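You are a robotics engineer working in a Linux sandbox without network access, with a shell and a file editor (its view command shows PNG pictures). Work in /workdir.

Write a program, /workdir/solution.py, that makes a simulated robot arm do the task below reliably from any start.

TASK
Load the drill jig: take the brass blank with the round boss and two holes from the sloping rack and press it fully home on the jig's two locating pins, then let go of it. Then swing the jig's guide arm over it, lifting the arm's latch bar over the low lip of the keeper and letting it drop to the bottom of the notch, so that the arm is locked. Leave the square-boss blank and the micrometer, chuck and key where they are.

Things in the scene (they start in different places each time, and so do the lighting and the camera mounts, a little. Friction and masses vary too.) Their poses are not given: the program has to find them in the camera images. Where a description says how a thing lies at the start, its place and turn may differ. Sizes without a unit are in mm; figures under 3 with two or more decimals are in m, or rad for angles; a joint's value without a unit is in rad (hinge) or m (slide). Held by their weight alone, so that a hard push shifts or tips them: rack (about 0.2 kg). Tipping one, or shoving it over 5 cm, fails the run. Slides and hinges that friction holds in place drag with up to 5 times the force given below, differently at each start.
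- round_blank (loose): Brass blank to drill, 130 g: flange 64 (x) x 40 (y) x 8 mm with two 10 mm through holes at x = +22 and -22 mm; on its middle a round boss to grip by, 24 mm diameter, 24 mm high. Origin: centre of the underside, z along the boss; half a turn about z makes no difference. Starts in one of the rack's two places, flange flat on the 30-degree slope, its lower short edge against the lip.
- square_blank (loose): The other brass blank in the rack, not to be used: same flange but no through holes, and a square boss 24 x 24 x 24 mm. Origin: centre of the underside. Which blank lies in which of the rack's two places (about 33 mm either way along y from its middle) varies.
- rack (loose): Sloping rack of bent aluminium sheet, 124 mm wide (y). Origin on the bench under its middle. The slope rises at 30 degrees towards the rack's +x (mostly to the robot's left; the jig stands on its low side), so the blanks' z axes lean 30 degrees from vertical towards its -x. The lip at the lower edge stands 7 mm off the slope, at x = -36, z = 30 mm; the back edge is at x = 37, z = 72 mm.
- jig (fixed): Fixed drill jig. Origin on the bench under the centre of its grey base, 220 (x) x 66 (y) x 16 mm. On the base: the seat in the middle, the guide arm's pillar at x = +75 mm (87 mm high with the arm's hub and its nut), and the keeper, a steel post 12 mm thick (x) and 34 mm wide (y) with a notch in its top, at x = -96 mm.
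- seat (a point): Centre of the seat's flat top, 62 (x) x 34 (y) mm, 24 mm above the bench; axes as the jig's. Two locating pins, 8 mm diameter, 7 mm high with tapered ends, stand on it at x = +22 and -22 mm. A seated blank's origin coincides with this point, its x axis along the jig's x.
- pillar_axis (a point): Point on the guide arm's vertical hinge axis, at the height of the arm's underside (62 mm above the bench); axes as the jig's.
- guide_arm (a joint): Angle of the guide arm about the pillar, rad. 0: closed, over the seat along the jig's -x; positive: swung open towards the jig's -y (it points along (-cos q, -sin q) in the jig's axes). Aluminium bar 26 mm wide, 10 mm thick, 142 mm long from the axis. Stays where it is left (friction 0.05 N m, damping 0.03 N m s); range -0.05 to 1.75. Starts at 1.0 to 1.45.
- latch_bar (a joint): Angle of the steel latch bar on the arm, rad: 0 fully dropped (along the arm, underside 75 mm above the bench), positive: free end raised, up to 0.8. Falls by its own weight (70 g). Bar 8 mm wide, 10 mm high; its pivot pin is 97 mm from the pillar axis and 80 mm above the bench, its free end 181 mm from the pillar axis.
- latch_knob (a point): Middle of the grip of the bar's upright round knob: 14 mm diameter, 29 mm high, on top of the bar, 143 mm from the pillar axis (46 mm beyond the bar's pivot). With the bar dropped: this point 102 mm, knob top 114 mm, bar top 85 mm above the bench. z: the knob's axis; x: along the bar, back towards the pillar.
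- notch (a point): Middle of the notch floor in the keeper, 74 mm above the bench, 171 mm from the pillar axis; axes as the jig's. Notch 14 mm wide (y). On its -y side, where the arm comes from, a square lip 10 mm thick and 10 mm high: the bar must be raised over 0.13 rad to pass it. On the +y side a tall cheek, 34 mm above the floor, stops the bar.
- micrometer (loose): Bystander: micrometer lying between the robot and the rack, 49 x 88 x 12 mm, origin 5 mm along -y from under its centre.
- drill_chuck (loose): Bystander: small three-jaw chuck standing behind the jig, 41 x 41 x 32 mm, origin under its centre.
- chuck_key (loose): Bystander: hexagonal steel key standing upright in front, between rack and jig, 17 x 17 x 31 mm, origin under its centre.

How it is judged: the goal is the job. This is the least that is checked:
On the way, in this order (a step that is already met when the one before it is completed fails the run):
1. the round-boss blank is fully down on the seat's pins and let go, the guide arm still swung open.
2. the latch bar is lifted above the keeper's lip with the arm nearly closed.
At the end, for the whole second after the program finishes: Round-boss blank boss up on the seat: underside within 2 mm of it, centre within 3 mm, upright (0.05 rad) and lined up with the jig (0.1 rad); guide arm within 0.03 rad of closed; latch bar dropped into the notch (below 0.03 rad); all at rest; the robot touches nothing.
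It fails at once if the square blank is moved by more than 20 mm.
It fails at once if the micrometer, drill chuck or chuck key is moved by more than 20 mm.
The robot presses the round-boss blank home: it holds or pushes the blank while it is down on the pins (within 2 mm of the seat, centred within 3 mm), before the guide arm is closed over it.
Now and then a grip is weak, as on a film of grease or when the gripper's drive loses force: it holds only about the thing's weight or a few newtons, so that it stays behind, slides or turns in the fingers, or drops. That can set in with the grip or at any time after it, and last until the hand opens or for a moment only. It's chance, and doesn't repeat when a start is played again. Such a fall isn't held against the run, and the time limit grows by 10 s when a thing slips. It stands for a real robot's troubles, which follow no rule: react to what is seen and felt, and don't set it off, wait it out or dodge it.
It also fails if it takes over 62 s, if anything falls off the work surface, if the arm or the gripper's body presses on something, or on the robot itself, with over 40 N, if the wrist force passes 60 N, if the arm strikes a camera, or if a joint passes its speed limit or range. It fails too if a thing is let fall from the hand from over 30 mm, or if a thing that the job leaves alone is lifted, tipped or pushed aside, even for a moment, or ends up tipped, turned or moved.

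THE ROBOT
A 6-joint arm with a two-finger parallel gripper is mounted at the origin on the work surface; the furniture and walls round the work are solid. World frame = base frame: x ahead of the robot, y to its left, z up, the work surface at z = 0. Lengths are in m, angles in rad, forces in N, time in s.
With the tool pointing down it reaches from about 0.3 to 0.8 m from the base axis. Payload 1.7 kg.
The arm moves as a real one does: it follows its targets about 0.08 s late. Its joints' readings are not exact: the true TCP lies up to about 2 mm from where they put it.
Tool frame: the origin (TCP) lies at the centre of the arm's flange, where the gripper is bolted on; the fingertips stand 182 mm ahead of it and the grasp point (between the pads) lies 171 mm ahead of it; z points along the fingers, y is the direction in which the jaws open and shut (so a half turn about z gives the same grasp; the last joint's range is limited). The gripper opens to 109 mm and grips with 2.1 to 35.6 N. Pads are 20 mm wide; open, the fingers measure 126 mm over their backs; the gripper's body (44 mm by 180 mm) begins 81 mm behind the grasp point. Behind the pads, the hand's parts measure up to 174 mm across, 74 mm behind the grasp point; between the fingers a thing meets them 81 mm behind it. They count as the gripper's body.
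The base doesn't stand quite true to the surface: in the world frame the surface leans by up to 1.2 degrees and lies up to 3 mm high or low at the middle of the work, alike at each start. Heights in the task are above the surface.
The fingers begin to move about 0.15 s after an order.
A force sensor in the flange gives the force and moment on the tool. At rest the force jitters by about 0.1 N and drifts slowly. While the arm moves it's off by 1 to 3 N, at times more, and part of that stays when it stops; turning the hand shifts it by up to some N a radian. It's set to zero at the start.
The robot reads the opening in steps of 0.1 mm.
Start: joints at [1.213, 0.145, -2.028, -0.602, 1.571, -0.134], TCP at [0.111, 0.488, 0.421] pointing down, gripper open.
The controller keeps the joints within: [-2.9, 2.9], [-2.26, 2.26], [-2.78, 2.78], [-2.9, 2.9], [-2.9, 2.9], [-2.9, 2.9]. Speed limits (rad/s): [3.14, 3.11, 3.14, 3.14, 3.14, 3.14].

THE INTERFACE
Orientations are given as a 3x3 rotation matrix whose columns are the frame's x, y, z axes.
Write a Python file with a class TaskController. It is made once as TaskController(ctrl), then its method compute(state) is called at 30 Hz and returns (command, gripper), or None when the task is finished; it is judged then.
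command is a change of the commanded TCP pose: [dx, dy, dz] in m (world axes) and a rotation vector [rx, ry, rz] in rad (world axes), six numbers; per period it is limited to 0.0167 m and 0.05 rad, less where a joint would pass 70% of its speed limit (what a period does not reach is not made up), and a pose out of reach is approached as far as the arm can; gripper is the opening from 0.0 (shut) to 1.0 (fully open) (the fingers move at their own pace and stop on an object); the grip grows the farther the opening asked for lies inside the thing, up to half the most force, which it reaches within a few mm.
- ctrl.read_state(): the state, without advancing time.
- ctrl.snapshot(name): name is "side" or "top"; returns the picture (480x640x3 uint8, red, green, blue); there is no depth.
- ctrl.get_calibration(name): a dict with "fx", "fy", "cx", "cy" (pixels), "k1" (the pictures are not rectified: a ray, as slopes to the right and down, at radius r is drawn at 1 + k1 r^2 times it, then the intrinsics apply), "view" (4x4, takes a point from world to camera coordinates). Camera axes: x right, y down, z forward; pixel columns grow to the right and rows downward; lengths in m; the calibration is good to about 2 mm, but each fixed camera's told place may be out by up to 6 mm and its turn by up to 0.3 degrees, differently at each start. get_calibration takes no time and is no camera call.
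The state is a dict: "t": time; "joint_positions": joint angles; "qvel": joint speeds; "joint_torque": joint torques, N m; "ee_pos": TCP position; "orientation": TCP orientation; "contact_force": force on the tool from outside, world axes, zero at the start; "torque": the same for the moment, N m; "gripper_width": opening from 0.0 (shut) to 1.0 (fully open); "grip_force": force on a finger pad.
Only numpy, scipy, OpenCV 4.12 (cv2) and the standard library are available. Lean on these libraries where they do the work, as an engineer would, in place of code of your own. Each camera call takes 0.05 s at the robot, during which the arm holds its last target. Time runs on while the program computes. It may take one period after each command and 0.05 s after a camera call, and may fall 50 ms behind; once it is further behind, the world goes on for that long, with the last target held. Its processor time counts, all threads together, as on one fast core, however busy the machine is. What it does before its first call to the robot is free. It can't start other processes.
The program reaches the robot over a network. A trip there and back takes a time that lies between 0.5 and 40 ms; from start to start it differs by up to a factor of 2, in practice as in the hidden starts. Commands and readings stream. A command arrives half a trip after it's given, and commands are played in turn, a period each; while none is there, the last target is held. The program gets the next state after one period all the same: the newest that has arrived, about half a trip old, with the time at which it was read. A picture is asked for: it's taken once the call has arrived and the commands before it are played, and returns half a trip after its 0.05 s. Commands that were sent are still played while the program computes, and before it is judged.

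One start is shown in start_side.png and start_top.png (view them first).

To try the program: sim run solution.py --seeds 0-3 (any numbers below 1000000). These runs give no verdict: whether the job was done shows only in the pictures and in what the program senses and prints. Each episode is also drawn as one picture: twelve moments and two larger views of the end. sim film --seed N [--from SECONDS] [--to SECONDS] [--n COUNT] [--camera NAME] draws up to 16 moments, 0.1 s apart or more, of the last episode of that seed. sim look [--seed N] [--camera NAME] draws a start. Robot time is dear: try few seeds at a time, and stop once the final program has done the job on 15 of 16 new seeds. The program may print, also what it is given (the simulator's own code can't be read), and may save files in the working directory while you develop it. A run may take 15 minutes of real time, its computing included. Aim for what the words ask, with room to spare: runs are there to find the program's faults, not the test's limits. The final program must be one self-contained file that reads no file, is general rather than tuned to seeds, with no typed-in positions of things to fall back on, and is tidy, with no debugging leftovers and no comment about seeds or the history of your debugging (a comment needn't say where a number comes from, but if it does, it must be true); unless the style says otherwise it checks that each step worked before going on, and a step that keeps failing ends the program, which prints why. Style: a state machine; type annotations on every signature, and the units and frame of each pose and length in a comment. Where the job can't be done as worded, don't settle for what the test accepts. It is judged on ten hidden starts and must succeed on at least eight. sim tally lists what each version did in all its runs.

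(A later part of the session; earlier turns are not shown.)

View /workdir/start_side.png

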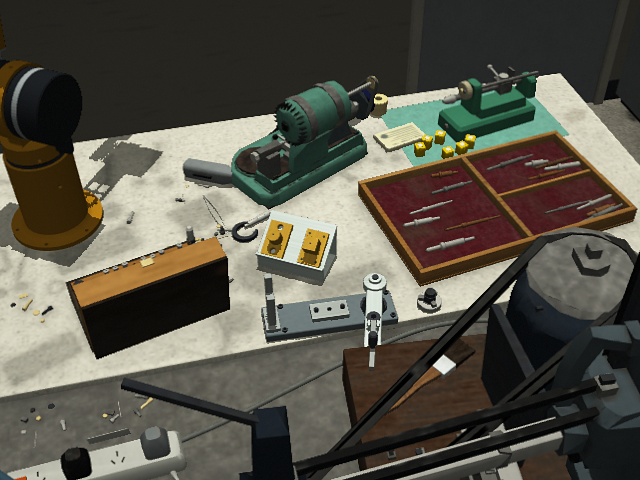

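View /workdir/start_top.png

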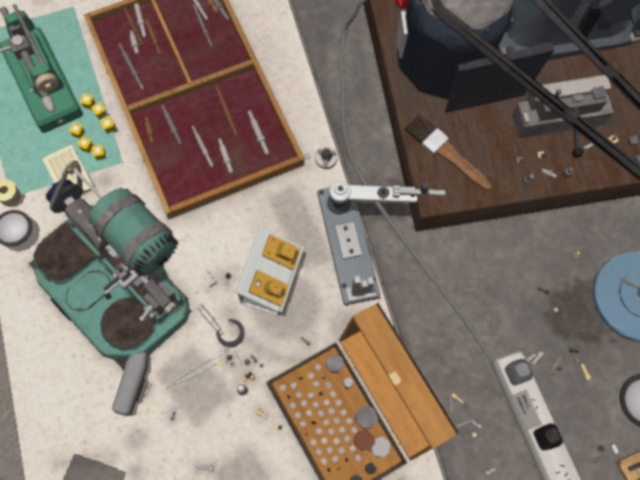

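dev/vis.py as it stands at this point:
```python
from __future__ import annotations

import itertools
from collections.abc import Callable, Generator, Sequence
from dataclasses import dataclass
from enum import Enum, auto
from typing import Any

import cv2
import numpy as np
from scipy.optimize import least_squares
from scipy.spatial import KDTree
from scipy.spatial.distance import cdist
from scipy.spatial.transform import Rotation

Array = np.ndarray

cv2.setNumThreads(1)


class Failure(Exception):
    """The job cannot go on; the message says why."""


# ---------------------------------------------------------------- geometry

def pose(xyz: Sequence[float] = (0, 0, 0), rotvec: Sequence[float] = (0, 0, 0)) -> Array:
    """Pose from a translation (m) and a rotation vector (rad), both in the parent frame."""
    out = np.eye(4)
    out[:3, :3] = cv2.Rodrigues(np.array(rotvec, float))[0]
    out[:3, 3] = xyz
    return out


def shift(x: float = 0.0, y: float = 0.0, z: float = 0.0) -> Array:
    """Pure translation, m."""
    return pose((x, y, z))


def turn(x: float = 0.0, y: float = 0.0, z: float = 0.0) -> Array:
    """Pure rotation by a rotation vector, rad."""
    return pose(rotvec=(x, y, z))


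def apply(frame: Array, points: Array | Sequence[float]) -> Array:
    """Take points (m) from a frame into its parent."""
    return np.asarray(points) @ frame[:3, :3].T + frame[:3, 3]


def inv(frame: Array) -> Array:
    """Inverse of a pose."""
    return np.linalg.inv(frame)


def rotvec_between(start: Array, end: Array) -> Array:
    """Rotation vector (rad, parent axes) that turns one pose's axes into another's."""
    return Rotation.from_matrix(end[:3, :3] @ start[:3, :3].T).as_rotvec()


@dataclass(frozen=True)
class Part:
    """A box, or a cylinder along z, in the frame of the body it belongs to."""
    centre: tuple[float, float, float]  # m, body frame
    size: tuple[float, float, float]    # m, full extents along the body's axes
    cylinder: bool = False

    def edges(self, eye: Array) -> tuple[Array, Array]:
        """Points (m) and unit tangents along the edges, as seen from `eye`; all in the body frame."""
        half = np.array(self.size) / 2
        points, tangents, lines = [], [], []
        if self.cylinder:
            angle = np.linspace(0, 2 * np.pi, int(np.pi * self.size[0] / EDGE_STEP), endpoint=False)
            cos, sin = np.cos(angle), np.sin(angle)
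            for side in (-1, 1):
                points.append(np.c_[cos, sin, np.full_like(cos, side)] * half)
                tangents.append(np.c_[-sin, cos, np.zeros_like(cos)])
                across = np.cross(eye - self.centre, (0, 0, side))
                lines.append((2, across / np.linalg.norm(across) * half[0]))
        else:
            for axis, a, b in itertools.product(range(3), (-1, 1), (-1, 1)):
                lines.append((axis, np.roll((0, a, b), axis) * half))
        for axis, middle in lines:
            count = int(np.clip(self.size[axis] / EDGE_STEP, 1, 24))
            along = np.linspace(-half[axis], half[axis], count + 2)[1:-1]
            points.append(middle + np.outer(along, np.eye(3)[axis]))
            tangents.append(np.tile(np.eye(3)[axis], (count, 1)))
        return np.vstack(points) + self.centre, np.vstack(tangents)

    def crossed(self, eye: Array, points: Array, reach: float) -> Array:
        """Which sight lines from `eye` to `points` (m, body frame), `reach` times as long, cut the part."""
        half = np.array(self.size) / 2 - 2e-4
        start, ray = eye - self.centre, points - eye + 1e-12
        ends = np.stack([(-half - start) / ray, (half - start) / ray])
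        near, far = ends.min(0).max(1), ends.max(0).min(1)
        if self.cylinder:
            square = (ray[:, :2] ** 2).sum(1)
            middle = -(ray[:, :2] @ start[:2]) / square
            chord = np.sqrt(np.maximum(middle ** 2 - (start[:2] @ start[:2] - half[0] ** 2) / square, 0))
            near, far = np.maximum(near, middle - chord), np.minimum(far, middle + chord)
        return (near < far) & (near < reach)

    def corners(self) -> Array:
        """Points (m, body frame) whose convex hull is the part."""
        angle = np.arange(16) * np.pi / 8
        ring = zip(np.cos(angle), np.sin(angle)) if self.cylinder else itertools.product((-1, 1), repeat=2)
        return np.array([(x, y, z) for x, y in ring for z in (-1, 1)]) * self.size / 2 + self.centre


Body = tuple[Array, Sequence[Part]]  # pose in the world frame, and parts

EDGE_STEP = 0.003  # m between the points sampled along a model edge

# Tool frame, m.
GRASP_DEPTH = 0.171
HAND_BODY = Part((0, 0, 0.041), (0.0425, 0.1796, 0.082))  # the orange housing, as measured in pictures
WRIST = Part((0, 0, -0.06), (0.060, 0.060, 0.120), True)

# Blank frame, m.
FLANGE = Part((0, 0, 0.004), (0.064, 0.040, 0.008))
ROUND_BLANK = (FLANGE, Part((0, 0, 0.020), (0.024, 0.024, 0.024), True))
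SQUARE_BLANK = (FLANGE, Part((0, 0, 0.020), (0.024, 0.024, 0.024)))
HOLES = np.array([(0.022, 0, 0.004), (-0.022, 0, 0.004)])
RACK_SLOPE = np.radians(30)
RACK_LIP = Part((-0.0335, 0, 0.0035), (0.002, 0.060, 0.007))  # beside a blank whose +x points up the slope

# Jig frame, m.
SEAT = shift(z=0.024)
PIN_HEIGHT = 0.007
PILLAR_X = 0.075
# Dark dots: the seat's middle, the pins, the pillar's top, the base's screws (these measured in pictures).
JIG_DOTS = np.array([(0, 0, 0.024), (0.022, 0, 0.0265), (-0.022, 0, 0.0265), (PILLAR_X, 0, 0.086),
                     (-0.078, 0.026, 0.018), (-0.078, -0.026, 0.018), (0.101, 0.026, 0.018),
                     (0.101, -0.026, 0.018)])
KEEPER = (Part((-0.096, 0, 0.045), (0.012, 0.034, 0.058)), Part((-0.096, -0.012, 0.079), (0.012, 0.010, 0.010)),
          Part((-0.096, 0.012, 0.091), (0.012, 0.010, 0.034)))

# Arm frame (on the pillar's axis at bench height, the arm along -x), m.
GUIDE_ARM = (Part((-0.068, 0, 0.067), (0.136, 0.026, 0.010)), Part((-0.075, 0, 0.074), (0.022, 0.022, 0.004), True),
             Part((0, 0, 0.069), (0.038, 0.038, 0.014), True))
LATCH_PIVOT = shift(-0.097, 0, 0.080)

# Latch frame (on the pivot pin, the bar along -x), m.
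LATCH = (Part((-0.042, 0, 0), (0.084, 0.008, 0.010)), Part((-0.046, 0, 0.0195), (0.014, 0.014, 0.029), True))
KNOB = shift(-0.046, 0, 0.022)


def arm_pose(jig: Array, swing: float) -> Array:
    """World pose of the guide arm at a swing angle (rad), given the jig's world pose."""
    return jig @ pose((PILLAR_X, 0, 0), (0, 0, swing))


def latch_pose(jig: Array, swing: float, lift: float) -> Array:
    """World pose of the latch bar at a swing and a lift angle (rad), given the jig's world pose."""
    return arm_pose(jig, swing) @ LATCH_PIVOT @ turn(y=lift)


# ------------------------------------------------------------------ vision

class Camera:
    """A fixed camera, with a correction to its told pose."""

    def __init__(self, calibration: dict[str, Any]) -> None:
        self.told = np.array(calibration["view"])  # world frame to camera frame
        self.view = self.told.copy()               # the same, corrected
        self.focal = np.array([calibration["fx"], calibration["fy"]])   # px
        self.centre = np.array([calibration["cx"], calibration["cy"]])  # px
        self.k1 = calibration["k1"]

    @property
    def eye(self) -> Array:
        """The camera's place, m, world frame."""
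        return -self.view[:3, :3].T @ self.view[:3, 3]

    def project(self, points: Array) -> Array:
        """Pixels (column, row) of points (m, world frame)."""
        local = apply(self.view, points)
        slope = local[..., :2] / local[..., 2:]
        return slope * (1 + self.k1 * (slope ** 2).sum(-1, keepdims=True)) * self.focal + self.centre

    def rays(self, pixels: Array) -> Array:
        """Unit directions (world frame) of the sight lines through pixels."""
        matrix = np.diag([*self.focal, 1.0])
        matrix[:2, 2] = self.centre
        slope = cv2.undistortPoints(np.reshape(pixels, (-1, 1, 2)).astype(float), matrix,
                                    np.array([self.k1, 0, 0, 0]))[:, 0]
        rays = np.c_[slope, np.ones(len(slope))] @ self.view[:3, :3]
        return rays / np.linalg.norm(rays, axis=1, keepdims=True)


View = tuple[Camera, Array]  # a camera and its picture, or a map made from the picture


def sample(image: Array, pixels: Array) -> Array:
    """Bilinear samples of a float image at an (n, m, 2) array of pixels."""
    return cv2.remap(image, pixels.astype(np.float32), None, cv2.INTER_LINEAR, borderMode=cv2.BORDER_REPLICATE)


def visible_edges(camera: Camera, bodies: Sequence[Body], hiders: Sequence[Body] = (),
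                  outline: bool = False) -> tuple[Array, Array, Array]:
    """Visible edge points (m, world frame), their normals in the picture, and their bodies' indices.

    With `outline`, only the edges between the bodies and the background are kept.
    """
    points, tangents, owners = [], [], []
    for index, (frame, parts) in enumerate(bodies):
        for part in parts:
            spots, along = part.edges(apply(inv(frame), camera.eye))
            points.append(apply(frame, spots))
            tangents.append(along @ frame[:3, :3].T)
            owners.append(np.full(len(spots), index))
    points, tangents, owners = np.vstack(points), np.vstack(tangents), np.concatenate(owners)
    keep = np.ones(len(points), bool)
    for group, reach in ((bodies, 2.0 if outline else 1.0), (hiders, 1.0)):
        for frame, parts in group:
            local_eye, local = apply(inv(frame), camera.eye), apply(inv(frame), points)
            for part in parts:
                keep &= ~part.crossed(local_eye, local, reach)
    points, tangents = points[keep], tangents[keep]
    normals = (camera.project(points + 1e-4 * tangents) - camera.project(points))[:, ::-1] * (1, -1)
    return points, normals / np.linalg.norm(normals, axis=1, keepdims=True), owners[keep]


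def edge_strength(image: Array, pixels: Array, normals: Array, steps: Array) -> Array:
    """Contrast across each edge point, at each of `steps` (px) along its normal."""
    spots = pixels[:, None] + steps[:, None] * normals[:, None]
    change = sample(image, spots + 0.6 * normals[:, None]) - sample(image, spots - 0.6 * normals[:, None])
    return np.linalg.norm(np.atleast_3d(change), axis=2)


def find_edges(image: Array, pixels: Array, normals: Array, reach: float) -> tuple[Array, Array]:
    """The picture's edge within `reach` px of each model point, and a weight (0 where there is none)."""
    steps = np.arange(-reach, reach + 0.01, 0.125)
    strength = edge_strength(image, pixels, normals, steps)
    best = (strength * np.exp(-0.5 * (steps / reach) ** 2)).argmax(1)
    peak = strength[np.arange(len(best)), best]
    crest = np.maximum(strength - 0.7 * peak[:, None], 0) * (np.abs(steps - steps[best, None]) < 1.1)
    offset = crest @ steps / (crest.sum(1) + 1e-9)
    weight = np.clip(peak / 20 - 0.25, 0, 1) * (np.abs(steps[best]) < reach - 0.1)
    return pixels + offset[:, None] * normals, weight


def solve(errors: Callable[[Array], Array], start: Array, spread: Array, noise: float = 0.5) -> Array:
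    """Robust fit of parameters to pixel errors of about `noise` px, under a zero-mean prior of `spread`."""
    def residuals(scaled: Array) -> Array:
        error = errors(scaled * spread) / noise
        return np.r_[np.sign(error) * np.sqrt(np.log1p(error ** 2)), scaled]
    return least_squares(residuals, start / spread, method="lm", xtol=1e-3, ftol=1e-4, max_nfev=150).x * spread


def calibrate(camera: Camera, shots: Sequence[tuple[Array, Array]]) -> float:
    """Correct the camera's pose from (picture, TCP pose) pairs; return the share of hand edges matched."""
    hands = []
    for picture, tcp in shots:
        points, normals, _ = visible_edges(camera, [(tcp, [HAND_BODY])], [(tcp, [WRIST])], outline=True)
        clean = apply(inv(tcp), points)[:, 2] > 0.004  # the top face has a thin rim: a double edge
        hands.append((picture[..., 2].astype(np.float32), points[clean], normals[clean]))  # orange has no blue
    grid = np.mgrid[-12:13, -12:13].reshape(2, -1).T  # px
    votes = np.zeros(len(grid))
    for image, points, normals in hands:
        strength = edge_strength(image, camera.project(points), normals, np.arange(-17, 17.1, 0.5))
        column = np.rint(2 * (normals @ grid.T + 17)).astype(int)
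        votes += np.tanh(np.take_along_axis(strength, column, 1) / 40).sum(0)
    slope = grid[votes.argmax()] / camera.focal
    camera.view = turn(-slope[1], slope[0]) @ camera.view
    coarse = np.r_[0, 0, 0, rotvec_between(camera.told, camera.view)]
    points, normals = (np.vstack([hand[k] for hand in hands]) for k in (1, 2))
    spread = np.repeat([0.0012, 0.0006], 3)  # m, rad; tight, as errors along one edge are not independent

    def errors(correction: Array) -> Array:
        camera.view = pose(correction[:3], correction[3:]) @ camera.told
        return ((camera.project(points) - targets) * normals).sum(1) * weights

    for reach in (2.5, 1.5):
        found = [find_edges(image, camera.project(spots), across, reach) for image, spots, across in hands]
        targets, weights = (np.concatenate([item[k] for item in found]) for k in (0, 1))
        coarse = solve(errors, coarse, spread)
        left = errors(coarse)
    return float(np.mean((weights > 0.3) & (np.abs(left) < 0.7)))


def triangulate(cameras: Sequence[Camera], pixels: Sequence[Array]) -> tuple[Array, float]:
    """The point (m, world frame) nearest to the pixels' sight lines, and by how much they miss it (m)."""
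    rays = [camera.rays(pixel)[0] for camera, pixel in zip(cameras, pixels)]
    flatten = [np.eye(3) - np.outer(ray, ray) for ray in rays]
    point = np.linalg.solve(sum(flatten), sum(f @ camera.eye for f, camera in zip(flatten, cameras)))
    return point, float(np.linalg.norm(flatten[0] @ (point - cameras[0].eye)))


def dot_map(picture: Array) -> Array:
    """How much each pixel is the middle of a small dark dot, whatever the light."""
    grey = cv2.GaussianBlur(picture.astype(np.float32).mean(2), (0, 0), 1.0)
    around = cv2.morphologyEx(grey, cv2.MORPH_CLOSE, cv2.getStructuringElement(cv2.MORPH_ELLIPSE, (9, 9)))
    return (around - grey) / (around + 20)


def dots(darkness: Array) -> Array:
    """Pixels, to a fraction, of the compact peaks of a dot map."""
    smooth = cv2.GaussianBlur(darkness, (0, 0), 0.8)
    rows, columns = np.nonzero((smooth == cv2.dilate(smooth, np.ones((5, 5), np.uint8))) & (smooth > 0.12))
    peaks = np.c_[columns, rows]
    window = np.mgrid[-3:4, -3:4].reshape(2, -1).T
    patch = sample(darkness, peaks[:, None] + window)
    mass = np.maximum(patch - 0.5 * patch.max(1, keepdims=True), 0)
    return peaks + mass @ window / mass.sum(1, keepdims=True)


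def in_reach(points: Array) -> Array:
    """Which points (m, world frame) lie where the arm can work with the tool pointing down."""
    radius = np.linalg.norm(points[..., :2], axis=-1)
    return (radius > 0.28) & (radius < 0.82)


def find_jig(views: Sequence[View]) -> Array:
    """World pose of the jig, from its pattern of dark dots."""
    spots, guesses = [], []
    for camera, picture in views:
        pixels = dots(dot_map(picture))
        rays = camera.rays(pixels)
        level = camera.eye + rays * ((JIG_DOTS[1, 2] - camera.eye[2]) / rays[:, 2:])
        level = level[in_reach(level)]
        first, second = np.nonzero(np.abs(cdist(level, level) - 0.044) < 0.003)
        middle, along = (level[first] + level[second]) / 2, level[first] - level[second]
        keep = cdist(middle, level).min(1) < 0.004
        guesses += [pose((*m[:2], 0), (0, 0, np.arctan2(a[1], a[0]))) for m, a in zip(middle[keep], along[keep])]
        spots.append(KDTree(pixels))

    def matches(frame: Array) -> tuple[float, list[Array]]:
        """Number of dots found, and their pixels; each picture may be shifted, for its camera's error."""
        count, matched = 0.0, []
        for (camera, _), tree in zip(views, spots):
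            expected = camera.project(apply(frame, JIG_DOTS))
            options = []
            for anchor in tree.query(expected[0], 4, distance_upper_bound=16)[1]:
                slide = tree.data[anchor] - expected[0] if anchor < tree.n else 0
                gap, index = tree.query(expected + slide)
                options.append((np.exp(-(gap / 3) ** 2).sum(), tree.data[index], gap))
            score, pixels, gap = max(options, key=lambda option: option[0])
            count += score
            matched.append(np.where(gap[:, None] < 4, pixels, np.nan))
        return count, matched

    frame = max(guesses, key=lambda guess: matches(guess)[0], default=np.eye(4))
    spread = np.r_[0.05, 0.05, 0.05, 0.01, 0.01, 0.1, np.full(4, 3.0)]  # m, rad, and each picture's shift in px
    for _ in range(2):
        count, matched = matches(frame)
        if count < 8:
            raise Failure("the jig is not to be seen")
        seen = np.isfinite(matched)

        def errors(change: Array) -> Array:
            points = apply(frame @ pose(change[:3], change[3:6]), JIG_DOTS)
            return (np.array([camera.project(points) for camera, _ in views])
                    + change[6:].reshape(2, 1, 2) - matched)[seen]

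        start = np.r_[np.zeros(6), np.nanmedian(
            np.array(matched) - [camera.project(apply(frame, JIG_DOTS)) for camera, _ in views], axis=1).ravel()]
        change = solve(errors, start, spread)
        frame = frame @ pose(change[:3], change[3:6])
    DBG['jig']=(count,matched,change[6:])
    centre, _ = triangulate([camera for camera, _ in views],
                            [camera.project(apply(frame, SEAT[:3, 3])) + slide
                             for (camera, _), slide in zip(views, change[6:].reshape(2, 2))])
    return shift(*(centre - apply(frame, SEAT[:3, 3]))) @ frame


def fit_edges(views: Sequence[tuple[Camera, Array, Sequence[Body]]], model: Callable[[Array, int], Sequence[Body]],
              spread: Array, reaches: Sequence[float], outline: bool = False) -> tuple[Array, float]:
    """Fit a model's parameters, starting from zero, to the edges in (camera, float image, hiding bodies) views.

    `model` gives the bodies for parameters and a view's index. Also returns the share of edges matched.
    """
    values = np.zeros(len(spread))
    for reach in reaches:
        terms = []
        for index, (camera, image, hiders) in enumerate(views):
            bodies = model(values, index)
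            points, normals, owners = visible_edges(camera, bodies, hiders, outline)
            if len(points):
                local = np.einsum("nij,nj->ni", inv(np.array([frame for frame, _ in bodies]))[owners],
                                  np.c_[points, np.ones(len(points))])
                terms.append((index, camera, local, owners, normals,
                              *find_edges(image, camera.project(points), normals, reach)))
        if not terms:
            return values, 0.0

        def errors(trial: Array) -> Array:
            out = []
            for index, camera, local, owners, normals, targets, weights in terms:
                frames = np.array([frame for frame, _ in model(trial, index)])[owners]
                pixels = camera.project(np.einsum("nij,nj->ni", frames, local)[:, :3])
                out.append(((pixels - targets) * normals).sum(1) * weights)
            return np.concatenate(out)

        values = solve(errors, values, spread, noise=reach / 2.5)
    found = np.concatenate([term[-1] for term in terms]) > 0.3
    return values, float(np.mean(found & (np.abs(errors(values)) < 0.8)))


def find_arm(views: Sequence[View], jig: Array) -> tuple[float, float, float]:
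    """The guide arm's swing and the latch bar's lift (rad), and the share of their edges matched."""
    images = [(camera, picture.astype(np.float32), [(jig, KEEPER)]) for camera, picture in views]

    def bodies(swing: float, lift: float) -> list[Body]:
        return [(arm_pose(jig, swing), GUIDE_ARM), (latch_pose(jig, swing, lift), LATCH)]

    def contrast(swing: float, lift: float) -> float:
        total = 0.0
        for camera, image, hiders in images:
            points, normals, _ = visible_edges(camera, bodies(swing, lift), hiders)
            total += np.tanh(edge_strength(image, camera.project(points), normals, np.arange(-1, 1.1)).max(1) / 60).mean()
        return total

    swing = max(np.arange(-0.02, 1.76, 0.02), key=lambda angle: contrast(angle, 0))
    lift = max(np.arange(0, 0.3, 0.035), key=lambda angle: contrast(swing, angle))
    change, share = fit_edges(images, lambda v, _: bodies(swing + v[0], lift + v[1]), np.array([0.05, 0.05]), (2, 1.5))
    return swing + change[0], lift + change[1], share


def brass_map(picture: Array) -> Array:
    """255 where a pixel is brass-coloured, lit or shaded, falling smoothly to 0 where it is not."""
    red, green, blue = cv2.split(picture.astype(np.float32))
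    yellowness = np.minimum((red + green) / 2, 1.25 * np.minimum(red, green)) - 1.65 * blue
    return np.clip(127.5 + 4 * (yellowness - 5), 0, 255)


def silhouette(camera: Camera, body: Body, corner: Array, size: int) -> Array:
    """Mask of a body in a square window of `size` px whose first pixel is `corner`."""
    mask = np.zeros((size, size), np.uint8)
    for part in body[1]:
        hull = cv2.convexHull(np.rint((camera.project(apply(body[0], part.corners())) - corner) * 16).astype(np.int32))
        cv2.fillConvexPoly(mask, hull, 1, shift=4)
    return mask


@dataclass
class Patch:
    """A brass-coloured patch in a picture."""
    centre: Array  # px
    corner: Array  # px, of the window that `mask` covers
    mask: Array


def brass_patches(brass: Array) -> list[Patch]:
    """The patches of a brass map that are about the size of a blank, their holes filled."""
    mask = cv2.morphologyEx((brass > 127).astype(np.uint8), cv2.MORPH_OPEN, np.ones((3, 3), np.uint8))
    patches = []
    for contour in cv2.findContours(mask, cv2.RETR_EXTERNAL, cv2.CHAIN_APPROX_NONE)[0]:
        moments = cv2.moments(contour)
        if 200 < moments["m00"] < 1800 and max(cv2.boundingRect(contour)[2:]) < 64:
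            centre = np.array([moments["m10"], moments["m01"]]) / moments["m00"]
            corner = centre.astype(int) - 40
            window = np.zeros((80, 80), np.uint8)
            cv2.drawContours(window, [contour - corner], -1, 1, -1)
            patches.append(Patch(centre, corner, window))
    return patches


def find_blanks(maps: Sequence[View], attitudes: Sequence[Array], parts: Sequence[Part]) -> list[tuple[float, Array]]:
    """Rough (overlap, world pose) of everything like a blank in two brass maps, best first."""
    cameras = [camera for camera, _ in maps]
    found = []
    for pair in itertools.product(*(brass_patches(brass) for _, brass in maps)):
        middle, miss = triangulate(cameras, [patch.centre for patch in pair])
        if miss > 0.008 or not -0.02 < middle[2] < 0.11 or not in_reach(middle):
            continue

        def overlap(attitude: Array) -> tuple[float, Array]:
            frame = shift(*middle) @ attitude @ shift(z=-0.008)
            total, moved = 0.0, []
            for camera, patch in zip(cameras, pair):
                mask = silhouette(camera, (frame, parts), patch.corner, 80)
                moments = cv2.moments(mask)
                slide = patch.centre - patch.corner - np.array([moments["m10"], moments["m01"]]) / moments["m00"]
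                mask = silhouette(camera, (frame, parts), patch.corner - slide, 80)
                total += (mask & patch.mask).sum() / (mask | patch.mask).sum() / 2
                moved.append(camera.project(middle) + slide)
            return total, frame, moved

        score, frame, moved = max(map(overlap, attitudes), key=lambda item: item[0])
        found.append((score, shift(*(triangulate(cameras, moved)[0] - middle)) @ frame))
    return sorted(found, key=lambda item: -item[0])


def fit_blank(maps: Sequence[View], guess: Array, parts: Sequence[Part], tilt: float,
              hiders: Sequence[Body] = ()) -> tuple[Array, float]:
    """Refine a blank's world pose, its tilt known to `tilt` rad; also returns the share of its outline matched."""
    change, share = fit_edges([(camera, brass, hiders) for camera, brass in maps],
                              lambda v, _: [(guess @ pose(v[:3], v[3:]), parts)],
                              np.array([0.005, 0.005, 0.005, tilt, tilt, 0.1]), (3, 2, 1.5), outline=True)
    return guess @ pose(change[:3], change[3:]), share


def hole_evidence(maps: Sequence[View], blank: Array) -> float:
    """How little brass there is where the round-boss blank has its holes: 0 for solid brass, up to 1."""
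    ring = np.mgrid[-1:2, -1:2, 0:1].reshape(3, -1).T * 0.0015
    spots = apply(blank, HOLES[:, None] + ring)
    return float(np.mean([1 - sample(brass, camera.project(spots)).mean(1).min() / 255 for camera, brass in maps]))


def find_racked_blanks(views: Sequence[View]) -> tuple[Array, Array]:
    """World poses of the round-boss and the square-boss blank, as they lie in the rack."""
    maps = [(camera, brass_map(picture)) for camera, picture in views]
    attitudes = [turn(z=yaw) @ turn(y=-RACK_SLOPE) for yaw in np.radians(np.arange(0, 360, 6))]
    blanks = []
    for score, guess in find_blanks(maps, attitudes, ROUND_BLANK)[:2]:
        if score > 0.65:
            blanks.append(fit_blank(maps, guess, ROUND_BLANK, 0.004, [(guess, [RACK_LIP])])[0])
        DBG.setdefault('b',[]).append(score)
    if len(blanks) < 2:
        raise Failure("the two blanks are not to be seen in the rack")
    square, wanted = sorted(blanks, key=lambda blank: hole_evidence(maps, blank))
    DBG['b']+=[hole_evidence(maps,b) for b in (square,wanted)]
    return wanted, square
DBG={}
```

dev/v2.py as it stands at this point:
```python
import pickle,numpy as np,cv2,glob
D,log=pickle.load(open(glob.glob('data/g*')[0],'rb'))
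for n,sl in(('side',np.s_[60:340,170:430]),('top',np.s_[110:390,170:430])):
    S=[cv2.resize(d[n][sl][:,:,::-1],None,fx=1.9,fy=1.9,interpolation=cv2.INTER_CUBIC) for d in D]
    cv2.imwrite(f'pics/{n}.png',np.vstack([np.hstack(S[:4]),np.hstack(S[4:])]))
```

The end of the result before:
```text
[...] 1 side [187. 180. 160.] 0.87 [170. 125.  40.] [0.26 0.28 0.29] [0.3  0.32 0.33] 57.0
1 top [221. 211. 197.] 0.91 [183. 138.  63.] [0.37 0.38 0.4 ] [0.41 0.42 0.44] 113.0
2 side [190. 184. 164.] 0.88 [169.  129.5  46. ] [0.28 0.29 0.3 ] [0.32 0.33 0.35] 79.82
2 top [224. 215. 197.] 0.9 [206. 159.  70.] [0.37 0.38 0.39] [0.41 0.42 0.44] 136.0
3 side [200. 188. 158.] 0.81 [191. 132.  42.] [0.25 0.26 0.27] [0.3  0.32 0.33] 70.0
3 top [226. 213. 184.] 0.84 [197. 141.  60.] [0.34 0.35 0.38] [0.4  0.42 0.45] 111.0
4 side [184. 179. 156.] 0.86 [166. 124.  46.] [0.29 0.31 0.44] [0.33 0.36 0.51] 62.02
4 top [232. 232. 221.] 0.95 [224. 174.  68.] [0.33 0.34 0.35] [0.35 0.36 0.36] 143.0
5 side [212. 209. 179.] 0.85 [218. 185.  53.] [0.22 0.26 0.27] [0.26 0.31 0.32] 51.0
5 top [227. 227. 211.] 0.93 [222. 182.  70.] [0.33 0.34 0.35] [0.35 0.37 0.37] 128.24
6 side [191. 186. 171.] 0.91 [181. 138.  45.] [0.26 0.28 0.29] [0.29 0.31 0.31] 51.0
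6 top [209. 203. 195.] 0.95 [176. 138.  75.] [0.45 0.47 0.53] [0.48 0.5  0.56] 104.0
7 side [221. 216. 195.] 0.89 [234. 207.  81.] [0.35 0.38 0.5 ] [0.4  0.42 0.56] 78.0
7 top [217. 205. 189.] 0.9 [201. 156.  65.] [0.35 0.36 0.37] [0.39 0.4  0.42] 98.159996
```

```bash
cd /workdir; python3 - <<'E'
s=open('dev/vis.py').read()
s=s.replace("- 1.65 * blue","- 1.45 * blue").replace("(yellowness - 5)","(yellowness - 6)")
s=s.replace("""[(0, 0, 0.024), (0.022, 0, 0.0265), (-0.022, 0, 0.0265), (PILLAR_X, 0, 0.086),
                     (-0.078, 0.026, 0.018), (-0.078, -0.026, 0.018), (0.101, 0.026, 0.018),
                     (0.101, -0.026, 0.018)])""","""[(0, 0, 0.025), (0.022, 0, 0.0265), (-0.022, 0, 0.0265), (PILLAR_X, 0, 0.086),
                     (-0.078, 0.027, 0.018), (-0.078, -0.027, 0.019), (0.102, 0.027, 0.018),
                     (0.102, -0.027, 0.019)])""")
s=s.replace('''    def corners(self)''','''    def holds(self, points: Array, margin: float) -> Array:
        """Which points (m, body frame) lie within `margin` (m) of the part."""
        offset, half = np.abs(points - self.centre), np.array(self.size) / 2 + margin
        inside = (offset < half).all(-1)
        return inside & (np.hypot(offset[..., 0], offset[..., 1]) < half[0]) if self.cylinder else inside

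    def corners(self)''')
open('dev/vis.py','w').write(s)
E
cat > dev/ctl.py <<'E'


def fit_held_blank(camera: Camera, picture: Array, grasp: Array, held: Array,
                   hiders: Sequence[Body]) -> tuple[Array, float]:
    """Pose of the blank in the grasp frame, from one picture, and the share of its outline matched.

    The jaws centre the boss and square it to themselves. It can still slide between
    them, pitch about their axis and spin about its own; `held` is where it was last.
    """
    views = [(camera, brass_map(picture), hiders)]
    boss = apply(held, BOSS_GRIP[:3, 3]) * (1, 0, 1)
    pitch = np.arctan2(-held[0, 2], -held[2, 2])
    upright = turn(y=pitch) @ FLIP
    spin = rotvec_between(np.eye(4), inv(upright) @ held)[2]

    def placed(values: Array) -> Array:
        return (shift(*(boss + (values[0], 0, values[1]))) @ turn(y=values[2]) @ upright
                @ turn(z=spin + values[3]) @ inv(BOSS_GRIP))

    best = held, 0.0
    for slide, tip, twist in itertools.product((0, 0.007, 0.014), (0, 0.3, -0.3), (0, 0.35, -0.35)):
        start = np.array([0, slide, tip, twist])
        change, share = fit_edges(views, lambda v, _: [(grasp @ placed(start + v), ROUND_BLANK)],
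                                  np.array([0.003, 0.003, 0.03, 0.06]), (3, 2, 1.5), outline=True)
        if share > best[1]:
            best = placed(start + change), share
        if share > 0.8:
            break
    return best


def find_fallen_blank(views: Sequence[View], first_views: Sequence[View], was: Array, hiders: Sequence[Body]) -> Array:
    """World pose of the round-boss blank lying anyhow; `was` is its world pose in `first_views`."""
    maps = []
    for (camera, picture), (_, first) in zip(views, first_views):
        vacated = cv2.dilate(silhouette(camera, (was, ROUND_BLANK), np.zeros(2), 640)[:480], np.ones((7, 7), np.uint8))
        other = cv2.dilate((brass_map(first) > 127).astype(np.uint8) & (1 - vacated), np.ones((3, 3), np.uint8))
        maps.append((camera, brass_map(picture) * (1 - other)))
    leans = [(0.0, 0.0)] + [(lean * np.cos(way), lean * np.sin(way)) for lean in (0.25, RACK_SLOPE)
                            for way in np.arange(4) * np.pi / 2] + [(1.89, 0), (-1.89, 0), (0, 2.2), (0, -2.2), (np.pi, 0)]
    fits = []
    for lean in leans:
        attitudes = [turn(z=yaw) @ turn(*lean) for yaw in np.radians(np.arange(0, 180, 10))]
        for score, guess in find_blanks(maps, attitudes, ROUND_BLANK)[:1]:
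            blank, share = fit_blank(maps, guess, ROUND_BLANK, 0.06, hiders)
            fits.append((score + share, blank))
            DBG.setdefault('fallen',[]).append((np.round(lean,2).tolist(),round(score,2),round(share,2),blank[:3,3].round(4),blank[:3,2].round(2)))
    score, blank = max(fits, key=lambda fit: fit[0], default=(0.0, was))
    if score < 1.1:
        raise Failure("the round-boss blank is not to be seen")
    return blank


# ---------------------------------------------------------------- planning

def hand_parts(opening: float) -> list[Part]:
    """The hand in the tool frame, its jaws `opening` m apart."""
    parts = [HAND_BODY, Part((0, 0, 0.089), (0.030, opening + 0.066, 0.016))]
    for side in (-1, 1):
        parts += [Part((0, side * (opening / 2 + 0.0045), 0.162), (0.021, 0.009, 0.040)),
                  Part((0, side * (opening / 2 + 0.009), 0.120), (0.021, 0.016, 0.046))]
    return parts


def tcp_of(grasp: Array) -> Array:
    """World pose of the TCP, given that of the grasp frame."""
    return grasp @ shift(z=-GRASP_DEPTH)


def blend(start: Array, end: Array) -> Callable[[float], Array]:
    """The straight path from one world pose to another, as a function on 0..1."""
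    rotvec = rotvec_between(start, end)

    def path(share: float) -> Array:
        out = turn(*(share * rotvec)) @ start
        out[:3, 3] = start[:3, 3] + share * (end[:3, 3] - start[:3, 3])
        return out
    return path


def at_height(frame: Array, height: float) -> Array:
    """A world pose moved vertically to a height, m."""
    return shift(z=height - frame[2, 3]) @ frame


def pointing_down(place: Array, yaw: float) -> Array:
    """World pose of the grasp frame at a place (m), the fingers down and its x axis at `yaw` (rad)."""
    return pose(place, (0, 0, yaw)) @ FLIP


def yaw_of(frame: Array) -> float:
    """Heading of a world pose's x axis, rad."""
    return float(np.arctan2(frame[1, 0], frame[0, 0]))


def half_turn_for(grasp: Array) -> Array:
    """The half turn about z, or none, that keeps the last joint well inside its range at a grasp (world pose)."""
    heading = np.arctan2(grasp[1, 3], grasp[0, 3]) + 0.7
    return np.eye(4) if np.cos(yaw_of(grasp) - heading) > 0 else turn(z=np.pi)


def surface_points(bodies: Sequence[Body]) -> Array:
    """Points (m, in the bodies' parent frame) along the edges of bodies."""
    return np.vstack([apply(frame, part.edges(np.ones(3))[0]) for frame, parts in bodies for part in parts])


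def collides(points: Array, obstacles: Sequence[Body], margin: float) -> bool:
    """Whether any point (m, world frame) comes within `margin` (m) of an obstacle."""
    return any(part.holds(apply(inv(frame), points), margin).any() for frame, parts in obstacles for part in parts)


# ----------------------------------------------------------- state machine

class Step(Enum):
    SURVEY = auto()
    GRASP = auto()
    CARRY = auto()
    INSERT = auto()
    PRESS = auto()
    REFIND_BLANK = auto()
    TAKE_KNOB = auto()
    CLOSE_ARM = auto()
    INSPECT = auto()
    DONE = auto()


Motion = Generator[Array, None, Any]  # yields one TCP command a period


class TaskController:
    """Runs the steps; each is a generator that yields commands and returns the next step."""

    def __init__(self, ctrl: Any) -> None:
        self.ctrl = ctrl
        self.cameras = {name: Camera(ctrl.get_calibration(name)) for name in ("side", "top")}
        self.state: dict[str, Any] = {}
        self.goal = np.eye(4)         # world pose that the grasp frame is commanded to
        self.opening = MAX_OPENING    # m, commanded
        self.zero = np.zeros(3)       # N, world axes: the force reading with nothing touched
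        self.first_views: list[View] = []
        self.jig = np.eye(4)          # world pose
        self.swing = 0.0              # rad, the guide arm's angle
        self.racked = np.eye(4)       # world pose of the round-boss blank at the start
        self.square = np.eye(4)       # world pose of the square-boss blank
        self.blank = np.eye(4)        # world pose of the round-boss blank where it last lay
        self.held = np.eye(4)         # pose of the blank in the grasp frame
        self.knob_grasp = np.eye(4)   # pose of the grasp frame in the latch frame
        self.program = self.run()

    def compute(self, state: dict[str, Any]) -> tuple[Array, float] | None:
        """One control period."""
        self.state = state
        LOG.append((state,self.goal.copy(),getattr(self,'cur','')))#DBG
        command = next(self.program, None)
        if command is None: dump(self)#DBG
        return None if command is None else (command, self.opening / MAX_OPENING)

    def run(self) -> Motion:
        """Go from step to step until the job is done or a step keeps failing."""
        handlers = {Step.SURVEY: self.survey, Step.GRASP: self.grasp_blank, Step.CARRY: self.carry,
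                    Step.INSERT: self.insert, Step.PRESS: self.press, Step.REFIND_BLANK: self.refind_blank,
                    Step.TAKE_KNOB: self.take_knob, Step.CLOSE_ARM: self.close_arm, Step.INSPECT: self.inspect}
        tries = dict.fromkeys(handlers, 0)
        step = Step.SURVEY
        self.goal = self.grasp
        try:
            while step is not Step.DONE:
                tries[step] += 1
                if tries[step] > MAX_TRIES:
                    raise Failure(f"it still had not worked after {MAX_TRIES} tries")
                self.cur=step.name;dbg(self,step.name)#DBG
                step = yield from handlers[step]()
            self.report("the blank is seated and the guide arm is locked")
        except Failure as failure:
            self.report(f"giving up at {step.name}: {failure}")

    def report(self, message: str) -> None:
        """Print a message with the time."""
        print(f"{self.state['t']:5.1f} s: {message}")

    # Senses

    @property
    def grasp(self) -> Array:
        """Measured world pose of the grasp frame."""
        tcp = shift(*self.state["ee_pos"])
        tcp[:3, :3] = self.state["orientation"]
        return tcp @ shift(z=GRASP_DEPTH)

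    @property
    def force(self) -> Array:
        """Force on the tool since the last settling, N, world axes."""
        return self.state["contact_force"] - self.zero

    def grips(self, width: float) -> bool:
        """Whether the jaws stand on something `width` m across."""
        return abs(self.state["gripper_width"] * MAX_OPENING - width) < 0.003

    def look(self) -> list[View]:
        """A picture from each camera."""
        views = [(camera, self.ctrl.snapshot(name)) for name, camera in self.cameras.items()]
        PICS.append((self.cur,self.grasp,[v[1] for v in views]))#DBG
        return views

    def fixtures(self) -> list[Body]:
        """The jig with its arm, as obstacles."""
        return [(self.jig, (*KEEPER, *PILLAR)), (arm_pose(self.jig, self.swing), GUIDE_ARM),
                (latch_pose(self.jig, self.swing, 0), LATCH)]

    def rack(self) -> list[Body]:
        """The rack with the square-boss blank, as obstacles."""
        across = np.sign(apply(inv(self.racked), self.square[:3, 3])[1]) * 0.033
        return [(self.racked @ shift(y=across), RACK), (self.square, SQUARE_BLANK)]

    # Motions

    def command(self, target: Array) -> Array:
        """The command that takes the grasp frame to a world pose close by."""
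        step = np.r_[tcp_of(target)[:3, 3] - tcp_of(self.goal)[:3, 3], rotvec_between(self.goal, target)]
        self.goal = target
        return step

    def wait(self, seconds: float) -> Motion:
        """Hold still."""
        for _ in range(round(seconds * RATE)):
            yield np.zeros(6)

    def settle(self) -> Motion:
        """Come to rest touching nothing; take the measured pose as the commanded one and zero the force."""
        yield from self.wait(0.2)
        readings = []
        for _ in range(3):
            yield np.zeros(6)
            readings.append(self.state["contact_force"])
        self.goal, self.zero = self.grasp, np.mean(readings, axis=0)

    def follow(self, path: Callable[[float], Array], speed: float,
               stop: Callable[[], bool] = lambda: False) -> Motion:
        """Follow a path of world poses on 0..1 at up to `speed` m/s; return whether `stop` cut it short."""
        knots = [path(share) for share in np.linspace(0, 1, 7)]
        seconds = sum(max(np.linalg.norm(b[:3, 3] - a[:3, 3]) / speed,
                          np.linalg.norm(tcp_of(b)[:3, 3] - tcp_of(a)[:3, 3]) / FAST,
                          np.linalg.norm(rotvec_between(a, b)) / TURN_SPEED) for a, b in itertools.pairwise(knots))
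        ramp = max(2, round(RATE * min(0.35, 0.6 * np.sqrt(seconds * speed / 0.1))))
        pace = np.convolve(np.ones(int(seconds * RATE) + 1), np.hanning(ramp + 2)[1:-1])
        for share in np.cumsum(pace) / pace.sum():
            if stop():
                return True
            yield self.command(path(share))
        return False

    def move(self, target: Array, speed: float = FAST, stop: Callable[[], bool] = lambda: False) -> Motion:
        """Move the grasp frame straight to a world pose; return whether `stop` cut it short."""
        return (yield from self.follow(blend(self.goal, target), speed, stop))

    def travel(self, target: Array) -> Motion:
        """Go up, round the base above the bench's clutter, to over a world pose."""
        yield from self.move(at_height(self.goal, TRAVEL_HEIGHT))
        start, target = self.goal, at_height(target, TRAVEL_HEIGHT)
        sweep = np.arctan2(target[1, 3], target[0, 3]) - np.arctan2(start[1, 3], start[0, 3])
        straight, radial = blend(start, target), blend(start, turn(z=-sweep) @ target)
        yield from self.follow(lambda share: turn(z=share * sweep) @ radial(share), FAST)

    def stand_aside(self) -> Motion:
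        """Take the arm out of both cameras' view of the work."""
        heading = np.arctan2(self.racked[1, 3], self.racked[0, 3]) + 0.5
        yield from self.travel(turn(z=heading) @ pointing_down(np.array([0.45, 0, 0]), 0.7))
        yield from self.settle()

    def set_jaws(self, opening: float) -> Motion:
        """Order an opening (m) and wait until the fingers have stopped."""
        self.opening = opening
        yield from self.wait(0.27)
        for _ in range(RATE):
            width = self.state["gripper_width"]
            yield from self.wait(0.07)
            if abs(self.state["gripper_width"] - width) < 0.002:
                break

    def touch_down(self, depth: float, force: float) -> Motion:
        """Sink by up to `depth` m, yielding sideways, until pushed back with `force` N; return whether it was."""
        up = self.jig[:3, 2]
        while depth > 0:
            push = self.force @ up
            if push > force:
                return True
            sideways = self.force - push * up
            give = sideways * max(0.0, 1 - 2.0 / (np.linalg.norm(sideways) + 1e-9))
            sink = (TOUCH_SPEED if push < 2.0 else TOUCH_SPEED / 4) / RATE
            depth -= sink
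            yield self.command(shift(*(np.clip(give * 3e-5, -2e-4, 2e-4) - sink * up)) @ self.goal)
        return False

    # Steps

    def survey(self) -> Motion:
        """Find everything, then find it again with the cameras calibrated on the hand."""
        self.first_views = self.look()
        self.jig = find_jig(self.first_views)
        self.racked, self.square = find_racked_blanks(self.first_views)
        dbg(self,'rough',self.jig[:3,3],self.racked[:3,3],DBG['jig'][0],DBG['jig'][2])#DBG
        over_seat = pointing_down(apply(self.jig, (0, 0, 0.15)), yaw_of(self.jig))
        pick = self.racked @ BOSS_GRIP @ FLIP
        pick = pick @ half_turn_for(pick) @ shift(z=-0.07)
        over_seat = over_seat @ half_turn_for(over_seat)
        self.opening = BOSS_OPENING
        yield from self.travel(over_seat)
        shots = []
        for stand in (over_seat, at_height(blend(over_seat, pick)(0.55), over_seat[2, 3]), pick):
            yield from self.move(stand)
            yield from self.settle()
            shots.append((self.look(), tcp_of(self.grasp)))
        for index, (name, camera) in enumerate(self.cameras.items()):
            share = calibrate(camera, [(views[index][1], tcp) for views, tcp in shots])
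            dbg(self,'cal',name,share)#DBG
            if share < 0.35:
                raise Failure(f"the hand is not to be made out in the {name} camera")
        self.jig = find_jig(self.first_views)
        self.swing = find_arm(self.first_views, self.jig)[0]
        self.racked, self.square = find_racked_blanks(self.first_views)
        self.blank = self.racked
        dbg(self,'fine',self.jig[:3,3],rotvec_between(np.eye(4),self.jig),DBG['jig'][2],self.swing,(inv(self.jig)@self.racked)[:3,3],DBG['b'][-4:])#DBG
        return Step.GRASP

    def grasp_blank(self) -> Motion:
        """Grip the boss along its axis and lift the blank clear."""
        pick = self.blank @ BOSS_GRIP @ FLIP
        pick = pick @ half_turn_for(pick)
        self.opening = BOSS_OPENING
        yield from self.move(pick @ shift(z=-0.035))
        yield from self.settle()
        if (yield from self.move(pick, 0.06, lambda: np.linalg.norm(self.force) > 6)):
            self.report("the fingers met something on the way to the boss")
            return Step.REFIND_BLANK
        yield from self.set_jaws(BOSS_WIDTH - SQUEEZE)
        dbg(self,'grip',self.state['gripper_width']*109,self.state['grip_force'],self.force)#DBG
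        if not self.grips(BOSS_WIDTH):
            self.report("the jaws missed the boss")
            return Step.REFIND_BLANK
        self.held = inv(pick) @ self.blank
        yield from self.move(self.goal @ shift(z=-0.016), 0.08)
        return Step.CARRY

    def seated_grasp(self) -> Array:
        """World pose of the grasp frame that puts the blank, as it is held, on the seat."""
        seat = self.jig @ SEAT
        options = [seat @ turn(z=angle) @ inv(self.held) for angle in (0, np.pi)]
        return min(options, key=lambda option: np.abs(half_turn_for(option) - np.eye(4)).sum())

    def carry(self) -> Motion:
        """Carry the blank to over the pins, by the lowest way that is clear."""
        end = self.seated_grasp()
        load = surface_points([(self.held, ROUND_BLANK), (tcp_of(np.eye(4)), hand_parts(BOSS_WIDTH))])
        obstacles = self.fixtures() + self.rack()
        for rise in np.arange(0, 0.1, 0.01):
            start = shift(z=rise) @ self.goal
            over = at_height(end, max(start[2, 3] - 0.015, end[2, 3] + 0.016))
            if not any(collides(apply(blend(start, over)(share), load), obstacles, 0.005)
                       for share in np.linspace(0.1, 1, 12)):
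                break
        dbg(self,'rise',rise)#DBG
        for target in (start, over, shift(z=HOVER) @ end):
            if (yield from self.move(target, 0.15, lambda: not self.grips(BOSS_WIDTH))):
                self.report("the blank slipped out of the fingers")
                return Step.REFIND_BLANK
        return Step.INSERT

    def insert(self) -> Motion:
        """See how the blank sits in the fingers and lower it onto the pins, feeling round for them if need be."""
        camera = self.cameras["side"]
        for x, y in SEARCH:
            for _ in range(3):
                yield from self.settle()
                hiders = self.fixtures() + [(tcp_of(self.grasp), hand_parts(BOSS_WIDTH))]
                picture = self.ctrl.snapshot("side")
                PICS.append((self.cur,self.grasp,[picture]))#DBG
                held, share = fit_held_blank(camera, picture, self.grasp, self.held, hiders)
                dbg(self,'held',share,(inv(self.held)@held)[:3,3]*1000,rotvec_between(np.eye(4),inv(self.held)@held),self.state['grip_force'])#DBG
                if share < 0.45 or not self.grips(BOSS_WIDTH):
                    self.report("the blank is not in the fingers as it should be")
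                    return Step.REFIND_BLANK
                moved = np.abs(apply(held, HOLES) - apply(self.held, HOLES)).max()
                self.held = held
                yield from self.move(shift(x, y, HOVER) @ self.seated_grasp(), 0.05)
                if moved < 0.003:
                    break
            yield from self.settle()
            yield from self.touch_down(HOVER + 0.004, SEAT_FORCE)
            place = apply(inv(self.jig @ SEAT), (self.grasp @ self.held)[:3, 3])
            dbg(self,'place',place*1000,self.force)#DBG
            if place[2] < SEATED:
                return Step.PRESS
            self.report("the blank stands on the pins")
            yield from self.move(shift(z=HOVER - place[2]) @ self.goal, 0.05)
        self.report("the holes do not find the pins")
        return Step.REFIND_BLANK

    def press(self) -> Motion:
        """Let go, then push on the boss with the shut fingers; their height shows whether the blank is home."""
        yield from self.set_jaws(BOSS_OPENING - 0.008)
        top = self.jig @ SEAT @ shift(z=BLANK_HEIGHT + FINGERTIP) @ FLIP
        top = top @ half_turn_for(top)
        yield from self.move(shift(z=0.034) @ self.goal, 0.15)
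        self.opening = 0.0
        yield from self.move(shift(z=0.009) @ top, 0.1)
        yield from self.set_jaws(0.0)
        yield from self.settle()
        touched = yield from self.touch_down(0.013, PRESS_FORCE)
        height = self.grasp[2, 3] - top[2, 3]
        dbg(self,'press',touched,height*1000,self.force)#DBG
        yield from self.move(shift(z=0.01) @ self.goal, 0.1)
        if not touched or height > SEATED:
            self.report("the blank is not down on the seat")
            return Step.REFIND_BLANK
        return Step.TAKE_KNOB

    def refind_blank(self) -> Motion:
        """Put down whatever is still held, stand aside and see where the blank lies."""
        yield from self.settle()
        if self.grips(BOSS_WIDTH):
            yield from self.touch_down(0.04, 3.0)
        yield from self.set_jaws(BOSS_OPENING)
        yield from self.move(self.goal @ shift(z=-0.04), 0.15)
        yield from self.stand_aside()
        self.blank = find_fallen_blank(self.look(), self.first_views, self.racked, self.fixtures())
        dbg(self,'fallen',inv(self.jig)@self.blank);[print(f) for f in DBG.pop('fallen')]#DBG
        if self.blank[2, 2] < np.cos(0.8):
            raise Failure("the blank has fallen over")
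        pick = self.blank @ BOSS_GRIP @ FLIP
        above = pointing_down(pick[:3, 3], yaw_of(pick @ half_turn_for(pick)))
        yield from self.travel(above)
        yield from self.move(pick @ half_turn_for(pick) @ shift(z=-0.1))
        return Step.GRASP

    def knob_pose(self, swing: float, lift: float) -> Array:
        """World pose of the grasp frame on the knob, at a swing and a lift angle (rad)."""
        return latch_pose(self.jig, swing, lift) @ self.knob_grasp

    def measured_swing(self) -> float:
        """The guide arm's angle (rad), from where the hand holds the knob."""
        x, y, _ = apply(inv(self.jig), self.grasp[:3, 3])
        return float(np.arctan2(-y, PILLAR_X - x))

    def resting_lift(self) -> float:
        """The latch bar's angle (rad) when it is not held: it lies on the lip if it is over it."""
        return LIP_LIFT if LIP_SWING[0] < self.swing < LIP_SWING[1] else 0.0

    def take_knob(self) -> Motion:
        """Grip the knob from above, the jaws across the bar."""
        self.knob_grasp = KNOB @ FLIP
        self.knob_grasp = self.knob_grasp @ half_turn_for(self.knob_pose(0.6, 0))
        knob = self.knob_pose(self.swing, self.resting_lift())
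        above = knob @ shift(z=-0.04)
        self.opening = KNOB_OPENING
        yield from self.move(at_height(self.goal, max(self.goal[2, 3], above[2, 3])))
        yield from self.move(above)
        yield from self.settle()
        blocked = yield from self.move(knob, 0.08, lambda: np.linalg.norm(self.force) > 8)
        if not blocked:
            yield from self.set_jaws(KNOB_WIDTH - SQUEEZE)
        dbg(self,'knob',self.state['gripper_width']*109,self.state['grip_force'],self.force)#DBG
        if blocked or not self.grips(KNOB_WIDTH):
            self.report("the jaws missed the knob")
            return Step.INSPECT
        return Step.CLOSE_ARM

    def swing_to(self, swing: float, lift: float, speed: float, limit: float = np.inf) -> Motion:
        """Swing the arm by its knob, the bar at `lift` rad; return whether `limit` N against it or a slip stopped it."""
        start = self.swing

        def path(share: float) -> Array:
            self.swing = start + share * (swing - start)
            return self.knob_pose(self.swing, lift)

        def stop() -> bool:
            return -self.force @ arm_pose(self.jig, self.swing)[:3, 1] > limit or not self.grips(KNOB_WIDTH)

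        return (yield from self.follow(path, speed, stop))

    def tilt_latch(self, start: float, end: float) -> Motion:
        """Turn the bar about its pivot from one angle to another (rad), the hand turning with it."""
        yield from self.follow(lambda share: self.knob_pose(self.swing, start + share * (end - start)), 0.03)

    def tare(self) -> Motion:
        """Pause, and take the force now felt as zero."""
        yield from self.wait(0.25)
        self.zero = self.state["contact_force"]

    def close_arm(self) -> Motion:
        """Swing the arm in, lift the bar over the lip, feel for the tall cheek and lower the bar into the notch."""
        lift = self.resting_lift()
        if not lift:
            yield from self.swing_to(LIFT_SWING, 0, 0.13)
        yield from self.tilt_latch(lift, RAISED)
        yield from self.tare()
        stopped = yield from self.swing_to(0.03, RAISED, 0.03, 8.0)
        if not stopped:
            yield from self.tare()
            stopped = yield from self.swing_to(-0.05, RAISED, 0.008, 4.0)
        reached = self.measured_swing()
        dbg(self,'cheek',stopped,reached,self.swing,self.force,self.state['gripper_width']*109,self.state['grip_force'])#DBG
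        if stopped and reached < 0.01 and self.grips(KNOB_WIDTH):
            yield from self.swing_to(reached + NOTCH_PLAY, RAISED, 0.02)
            yield from self.tilt_latch(RAISED, 0.03)
        else:
            self.report("the bar did not get as far as the cheek")
            yield from self.swing_to(reached + 0.01, RAISED, 0.02)
        return Step.INSPECT

    def inspect(self) -> Motion:
        """Let go, stand aside, and check the arm, the bar and the blank by sight."""
        yield from self.set_jaws(KNOB_OPENING)
        yield from self.move(self.goal @ shift(z=-0.04), 0.15)
        yield from self.stand_aside()
        views = self.look()
        self.swing, lift, share = find_arm(views, self.jig)
        maps = [(camera, brass_map(picture)) for camera, picture in views]
        blank, bshare = fit_blank(maps, self.jig @ SEAT, ROUND_BLANK, 0.02, self.fixtures())
        dbg(self,'final',self.swing,lift,share,(inv(self.jig@SEAT)@blank)[:3,3]*1000,rotvec_between(self.jig,blank),bshare)#DBG
        if share < 0.35:
            raise Failure("the guide arm is not to be made out")
        if abs(self.swing) < 0.025 and lift < 0.1:
            return Step.DONE
        self.report("the arm is not locked")
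        yield from self.travel(self.knob_pose(self.swing, 0))
        return Step.TAKE_KNOB
E
python3 - <<'E'
s=open('/workdir/dev/vis.py').read().replace("DBG={}\n","")
s=s.replace('''GRASP_DEPTH = 0.171
''','''GRASP_DEPTH = 0.171
FINGERTIP = 0.011  # beyond the grasp point
MAX_OPENING = 0.109
FLIP = turn(x=np.pi)  # from a thing's axes, z up, to those of the fingers on it, z down
''').replace('''RACK_SLOPE =''','''BLANK_HEIGHT = 0.032
BOSS_WIDTH = 0.024
BOSS_GRIP = shift(z=0.0225)  # leaves the fingertips 3.5 mm above the flange
RACK_SLOPE =''').replace('''
# Jig frame, m.''','''# In the middle of the rack's slope, with the same axes.
RACK = (Part((0.009, 0, -0.015), (0.085, 0.124, 0.030)), Part((-0.0335, 0, 0.0035), (0.002, 0.124, 0.007)))

# Jig frame, m.''').replace('''
# Arm frame''','''PILLAR = (Part((PILLAR_X, 0, 0.0515), (0.040, 0.040, 0.071), True),)

# Arm frame''').replace('''KNOB = shift(-0.046, 0, 0.022)
''','''KNOB = shift(-0.046, 0, 0.022)
KNOB_WIDTH = 0.014

# Swing and lift angles, rad.
LIP_SWING = (0.02, 0.11)  # between these the bar is over the lip
LIP_LIFT = 0.13           # the bar lying on the lip
RAISED = 0.27             # clears the lip by 10 mm and still meets the tall cheek
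LIFT_SWING = 0.26         # where the bar is raised
NOTCH_PLAY = 0.0175       # from the cheek to the middle of the notch

RATE = 30                 # Hz
FAST = 0.4                # m/s
TURN_SPEED = 1.1          # rad/s
TOUCH_SPEED = 0.012       # m/s
TRAVEL_HEIGHT = 0.29      # m, world frame, of the grasp point: above the machines on the bench
BOSS_OPENING = 0.046      # m
KNOB_OPENING = 0.034      # m
SQUEEZE = 0.010           # m ordered inside a gripped thing
HOVER = PIN_HEIGHT + 0.004  # m above the seat, of the blank's underside
SEATED = 0.003            # m above the seat's seen height, below which the blank counts as down
SEAT_FORCE = 8.0          # N
PRESS_FORCE = 12.0        # N
SEARCH = [(0, 0), (0, 0.002), (0, -0.002), (0.002, 0), (-0.002, 0)]  # m, world frame, tried in turn at the pins
MAX_TRIES = 4
''')
c=open('/workdir/dev/ctl.py').read()
open('/workdir/dev/main.py','w').write(s+c+'''
#DBGBLOCK
import pickle
np.set_printoptions(precision=4,suppress=True,linewidth=200)
DBG={};LOG=[];PICS=[]
def dbg(s,*a): print('   [%.1f]'%s.state['t'],*[round(float(x),4) if isinstance(x,(float,np.floating)) else np.array(x) if isinstance(x,list) else x for x in a])
def dump(s):
    name='r%d'%abs(int(s.cameras['top'].told[0,3]*1e6));print(name)
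    pickle.dump(dict(log=LOG,pics=PICS,cal={n:s.ctrl.get_calibration(n) for n in s.cameras},view={n:c.view for n,c in s.cameras.items()},jig=s.jig,held=s.held,racked=s.racked,square=s.square),open('/workdir/data/%s.pkl'%name,'wb'))
''')
E
sim run dev/main.py --seeds 0
```

```text
seed 0: ran (31.0 s, 1.06 s of it while the program computed)
  peaks (forces smoothed over 0.04 s; joint_speed as a share of its limit): {'wrist_N': 23.73, 'joint_speed': 0.48}
  printed:
       [0.0] SURVEY
       [0.0] rough [ 0.4949 -0.2124  0.0067] [ 0.4883 -0.0876  0.0567] 15.5213 [-1.6461  0.112   1.7192 -2.2431]
       [6.5] cal side 0.697
       [6.5] cal top 0.5369
       [6.5] fine [ 0.4941 -0.2109  0.0039] [-0.0113  0.0038  0.1617] [-0.1652 -0.0402  2.1426 -0.8447] 1.2429 [0.0126 0.1234 0.0457] [0.888  0.8768 0.     0.9491]
       [6.5] GRASP
       [9.2] grip 23.1347 17.7944 [-1.6564 -1.0944  1.9534]
       [9.6] CARRY
       [9.6] rise 0.0
       [11.1] INSERT
       [11.3] held 1.0 [-1.4003 -0.      0.4074] [-0.      0.01   -0.0045] 17.7673
       [12.8] place [ 0.7646 -0.4283  0.0461] [-3.4132  5.2364  8.9163]
       [12.8] PRESS
       [15.7] press True -1.5863 [-10.0876   7.3318  16.6065]
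       [16.0] TAKE_KNOB
       [19.4] knob 13.6806 17.7986 [-0.0369 -0.1273 -0.2438]
       [19.4] CLOSE_ARM
       [24.9] cheek True -0.0268 -0.0499 [ 0.4983 -4.3366 -1.7875] 13.6806 17.7963
       [25.9] INSPECT
       [29.2] final -0.0096 0.0024 0.6904 [ 0.5604 -0.5954  0.5757] [-0.0022 -0.0005 -0.0065] 1.0
     29.2 s: the blank is seated and the guide arm is locked
    r135640
seed 0 drawn, picture: /workdir/pics/film_10_0.png
1 run
```

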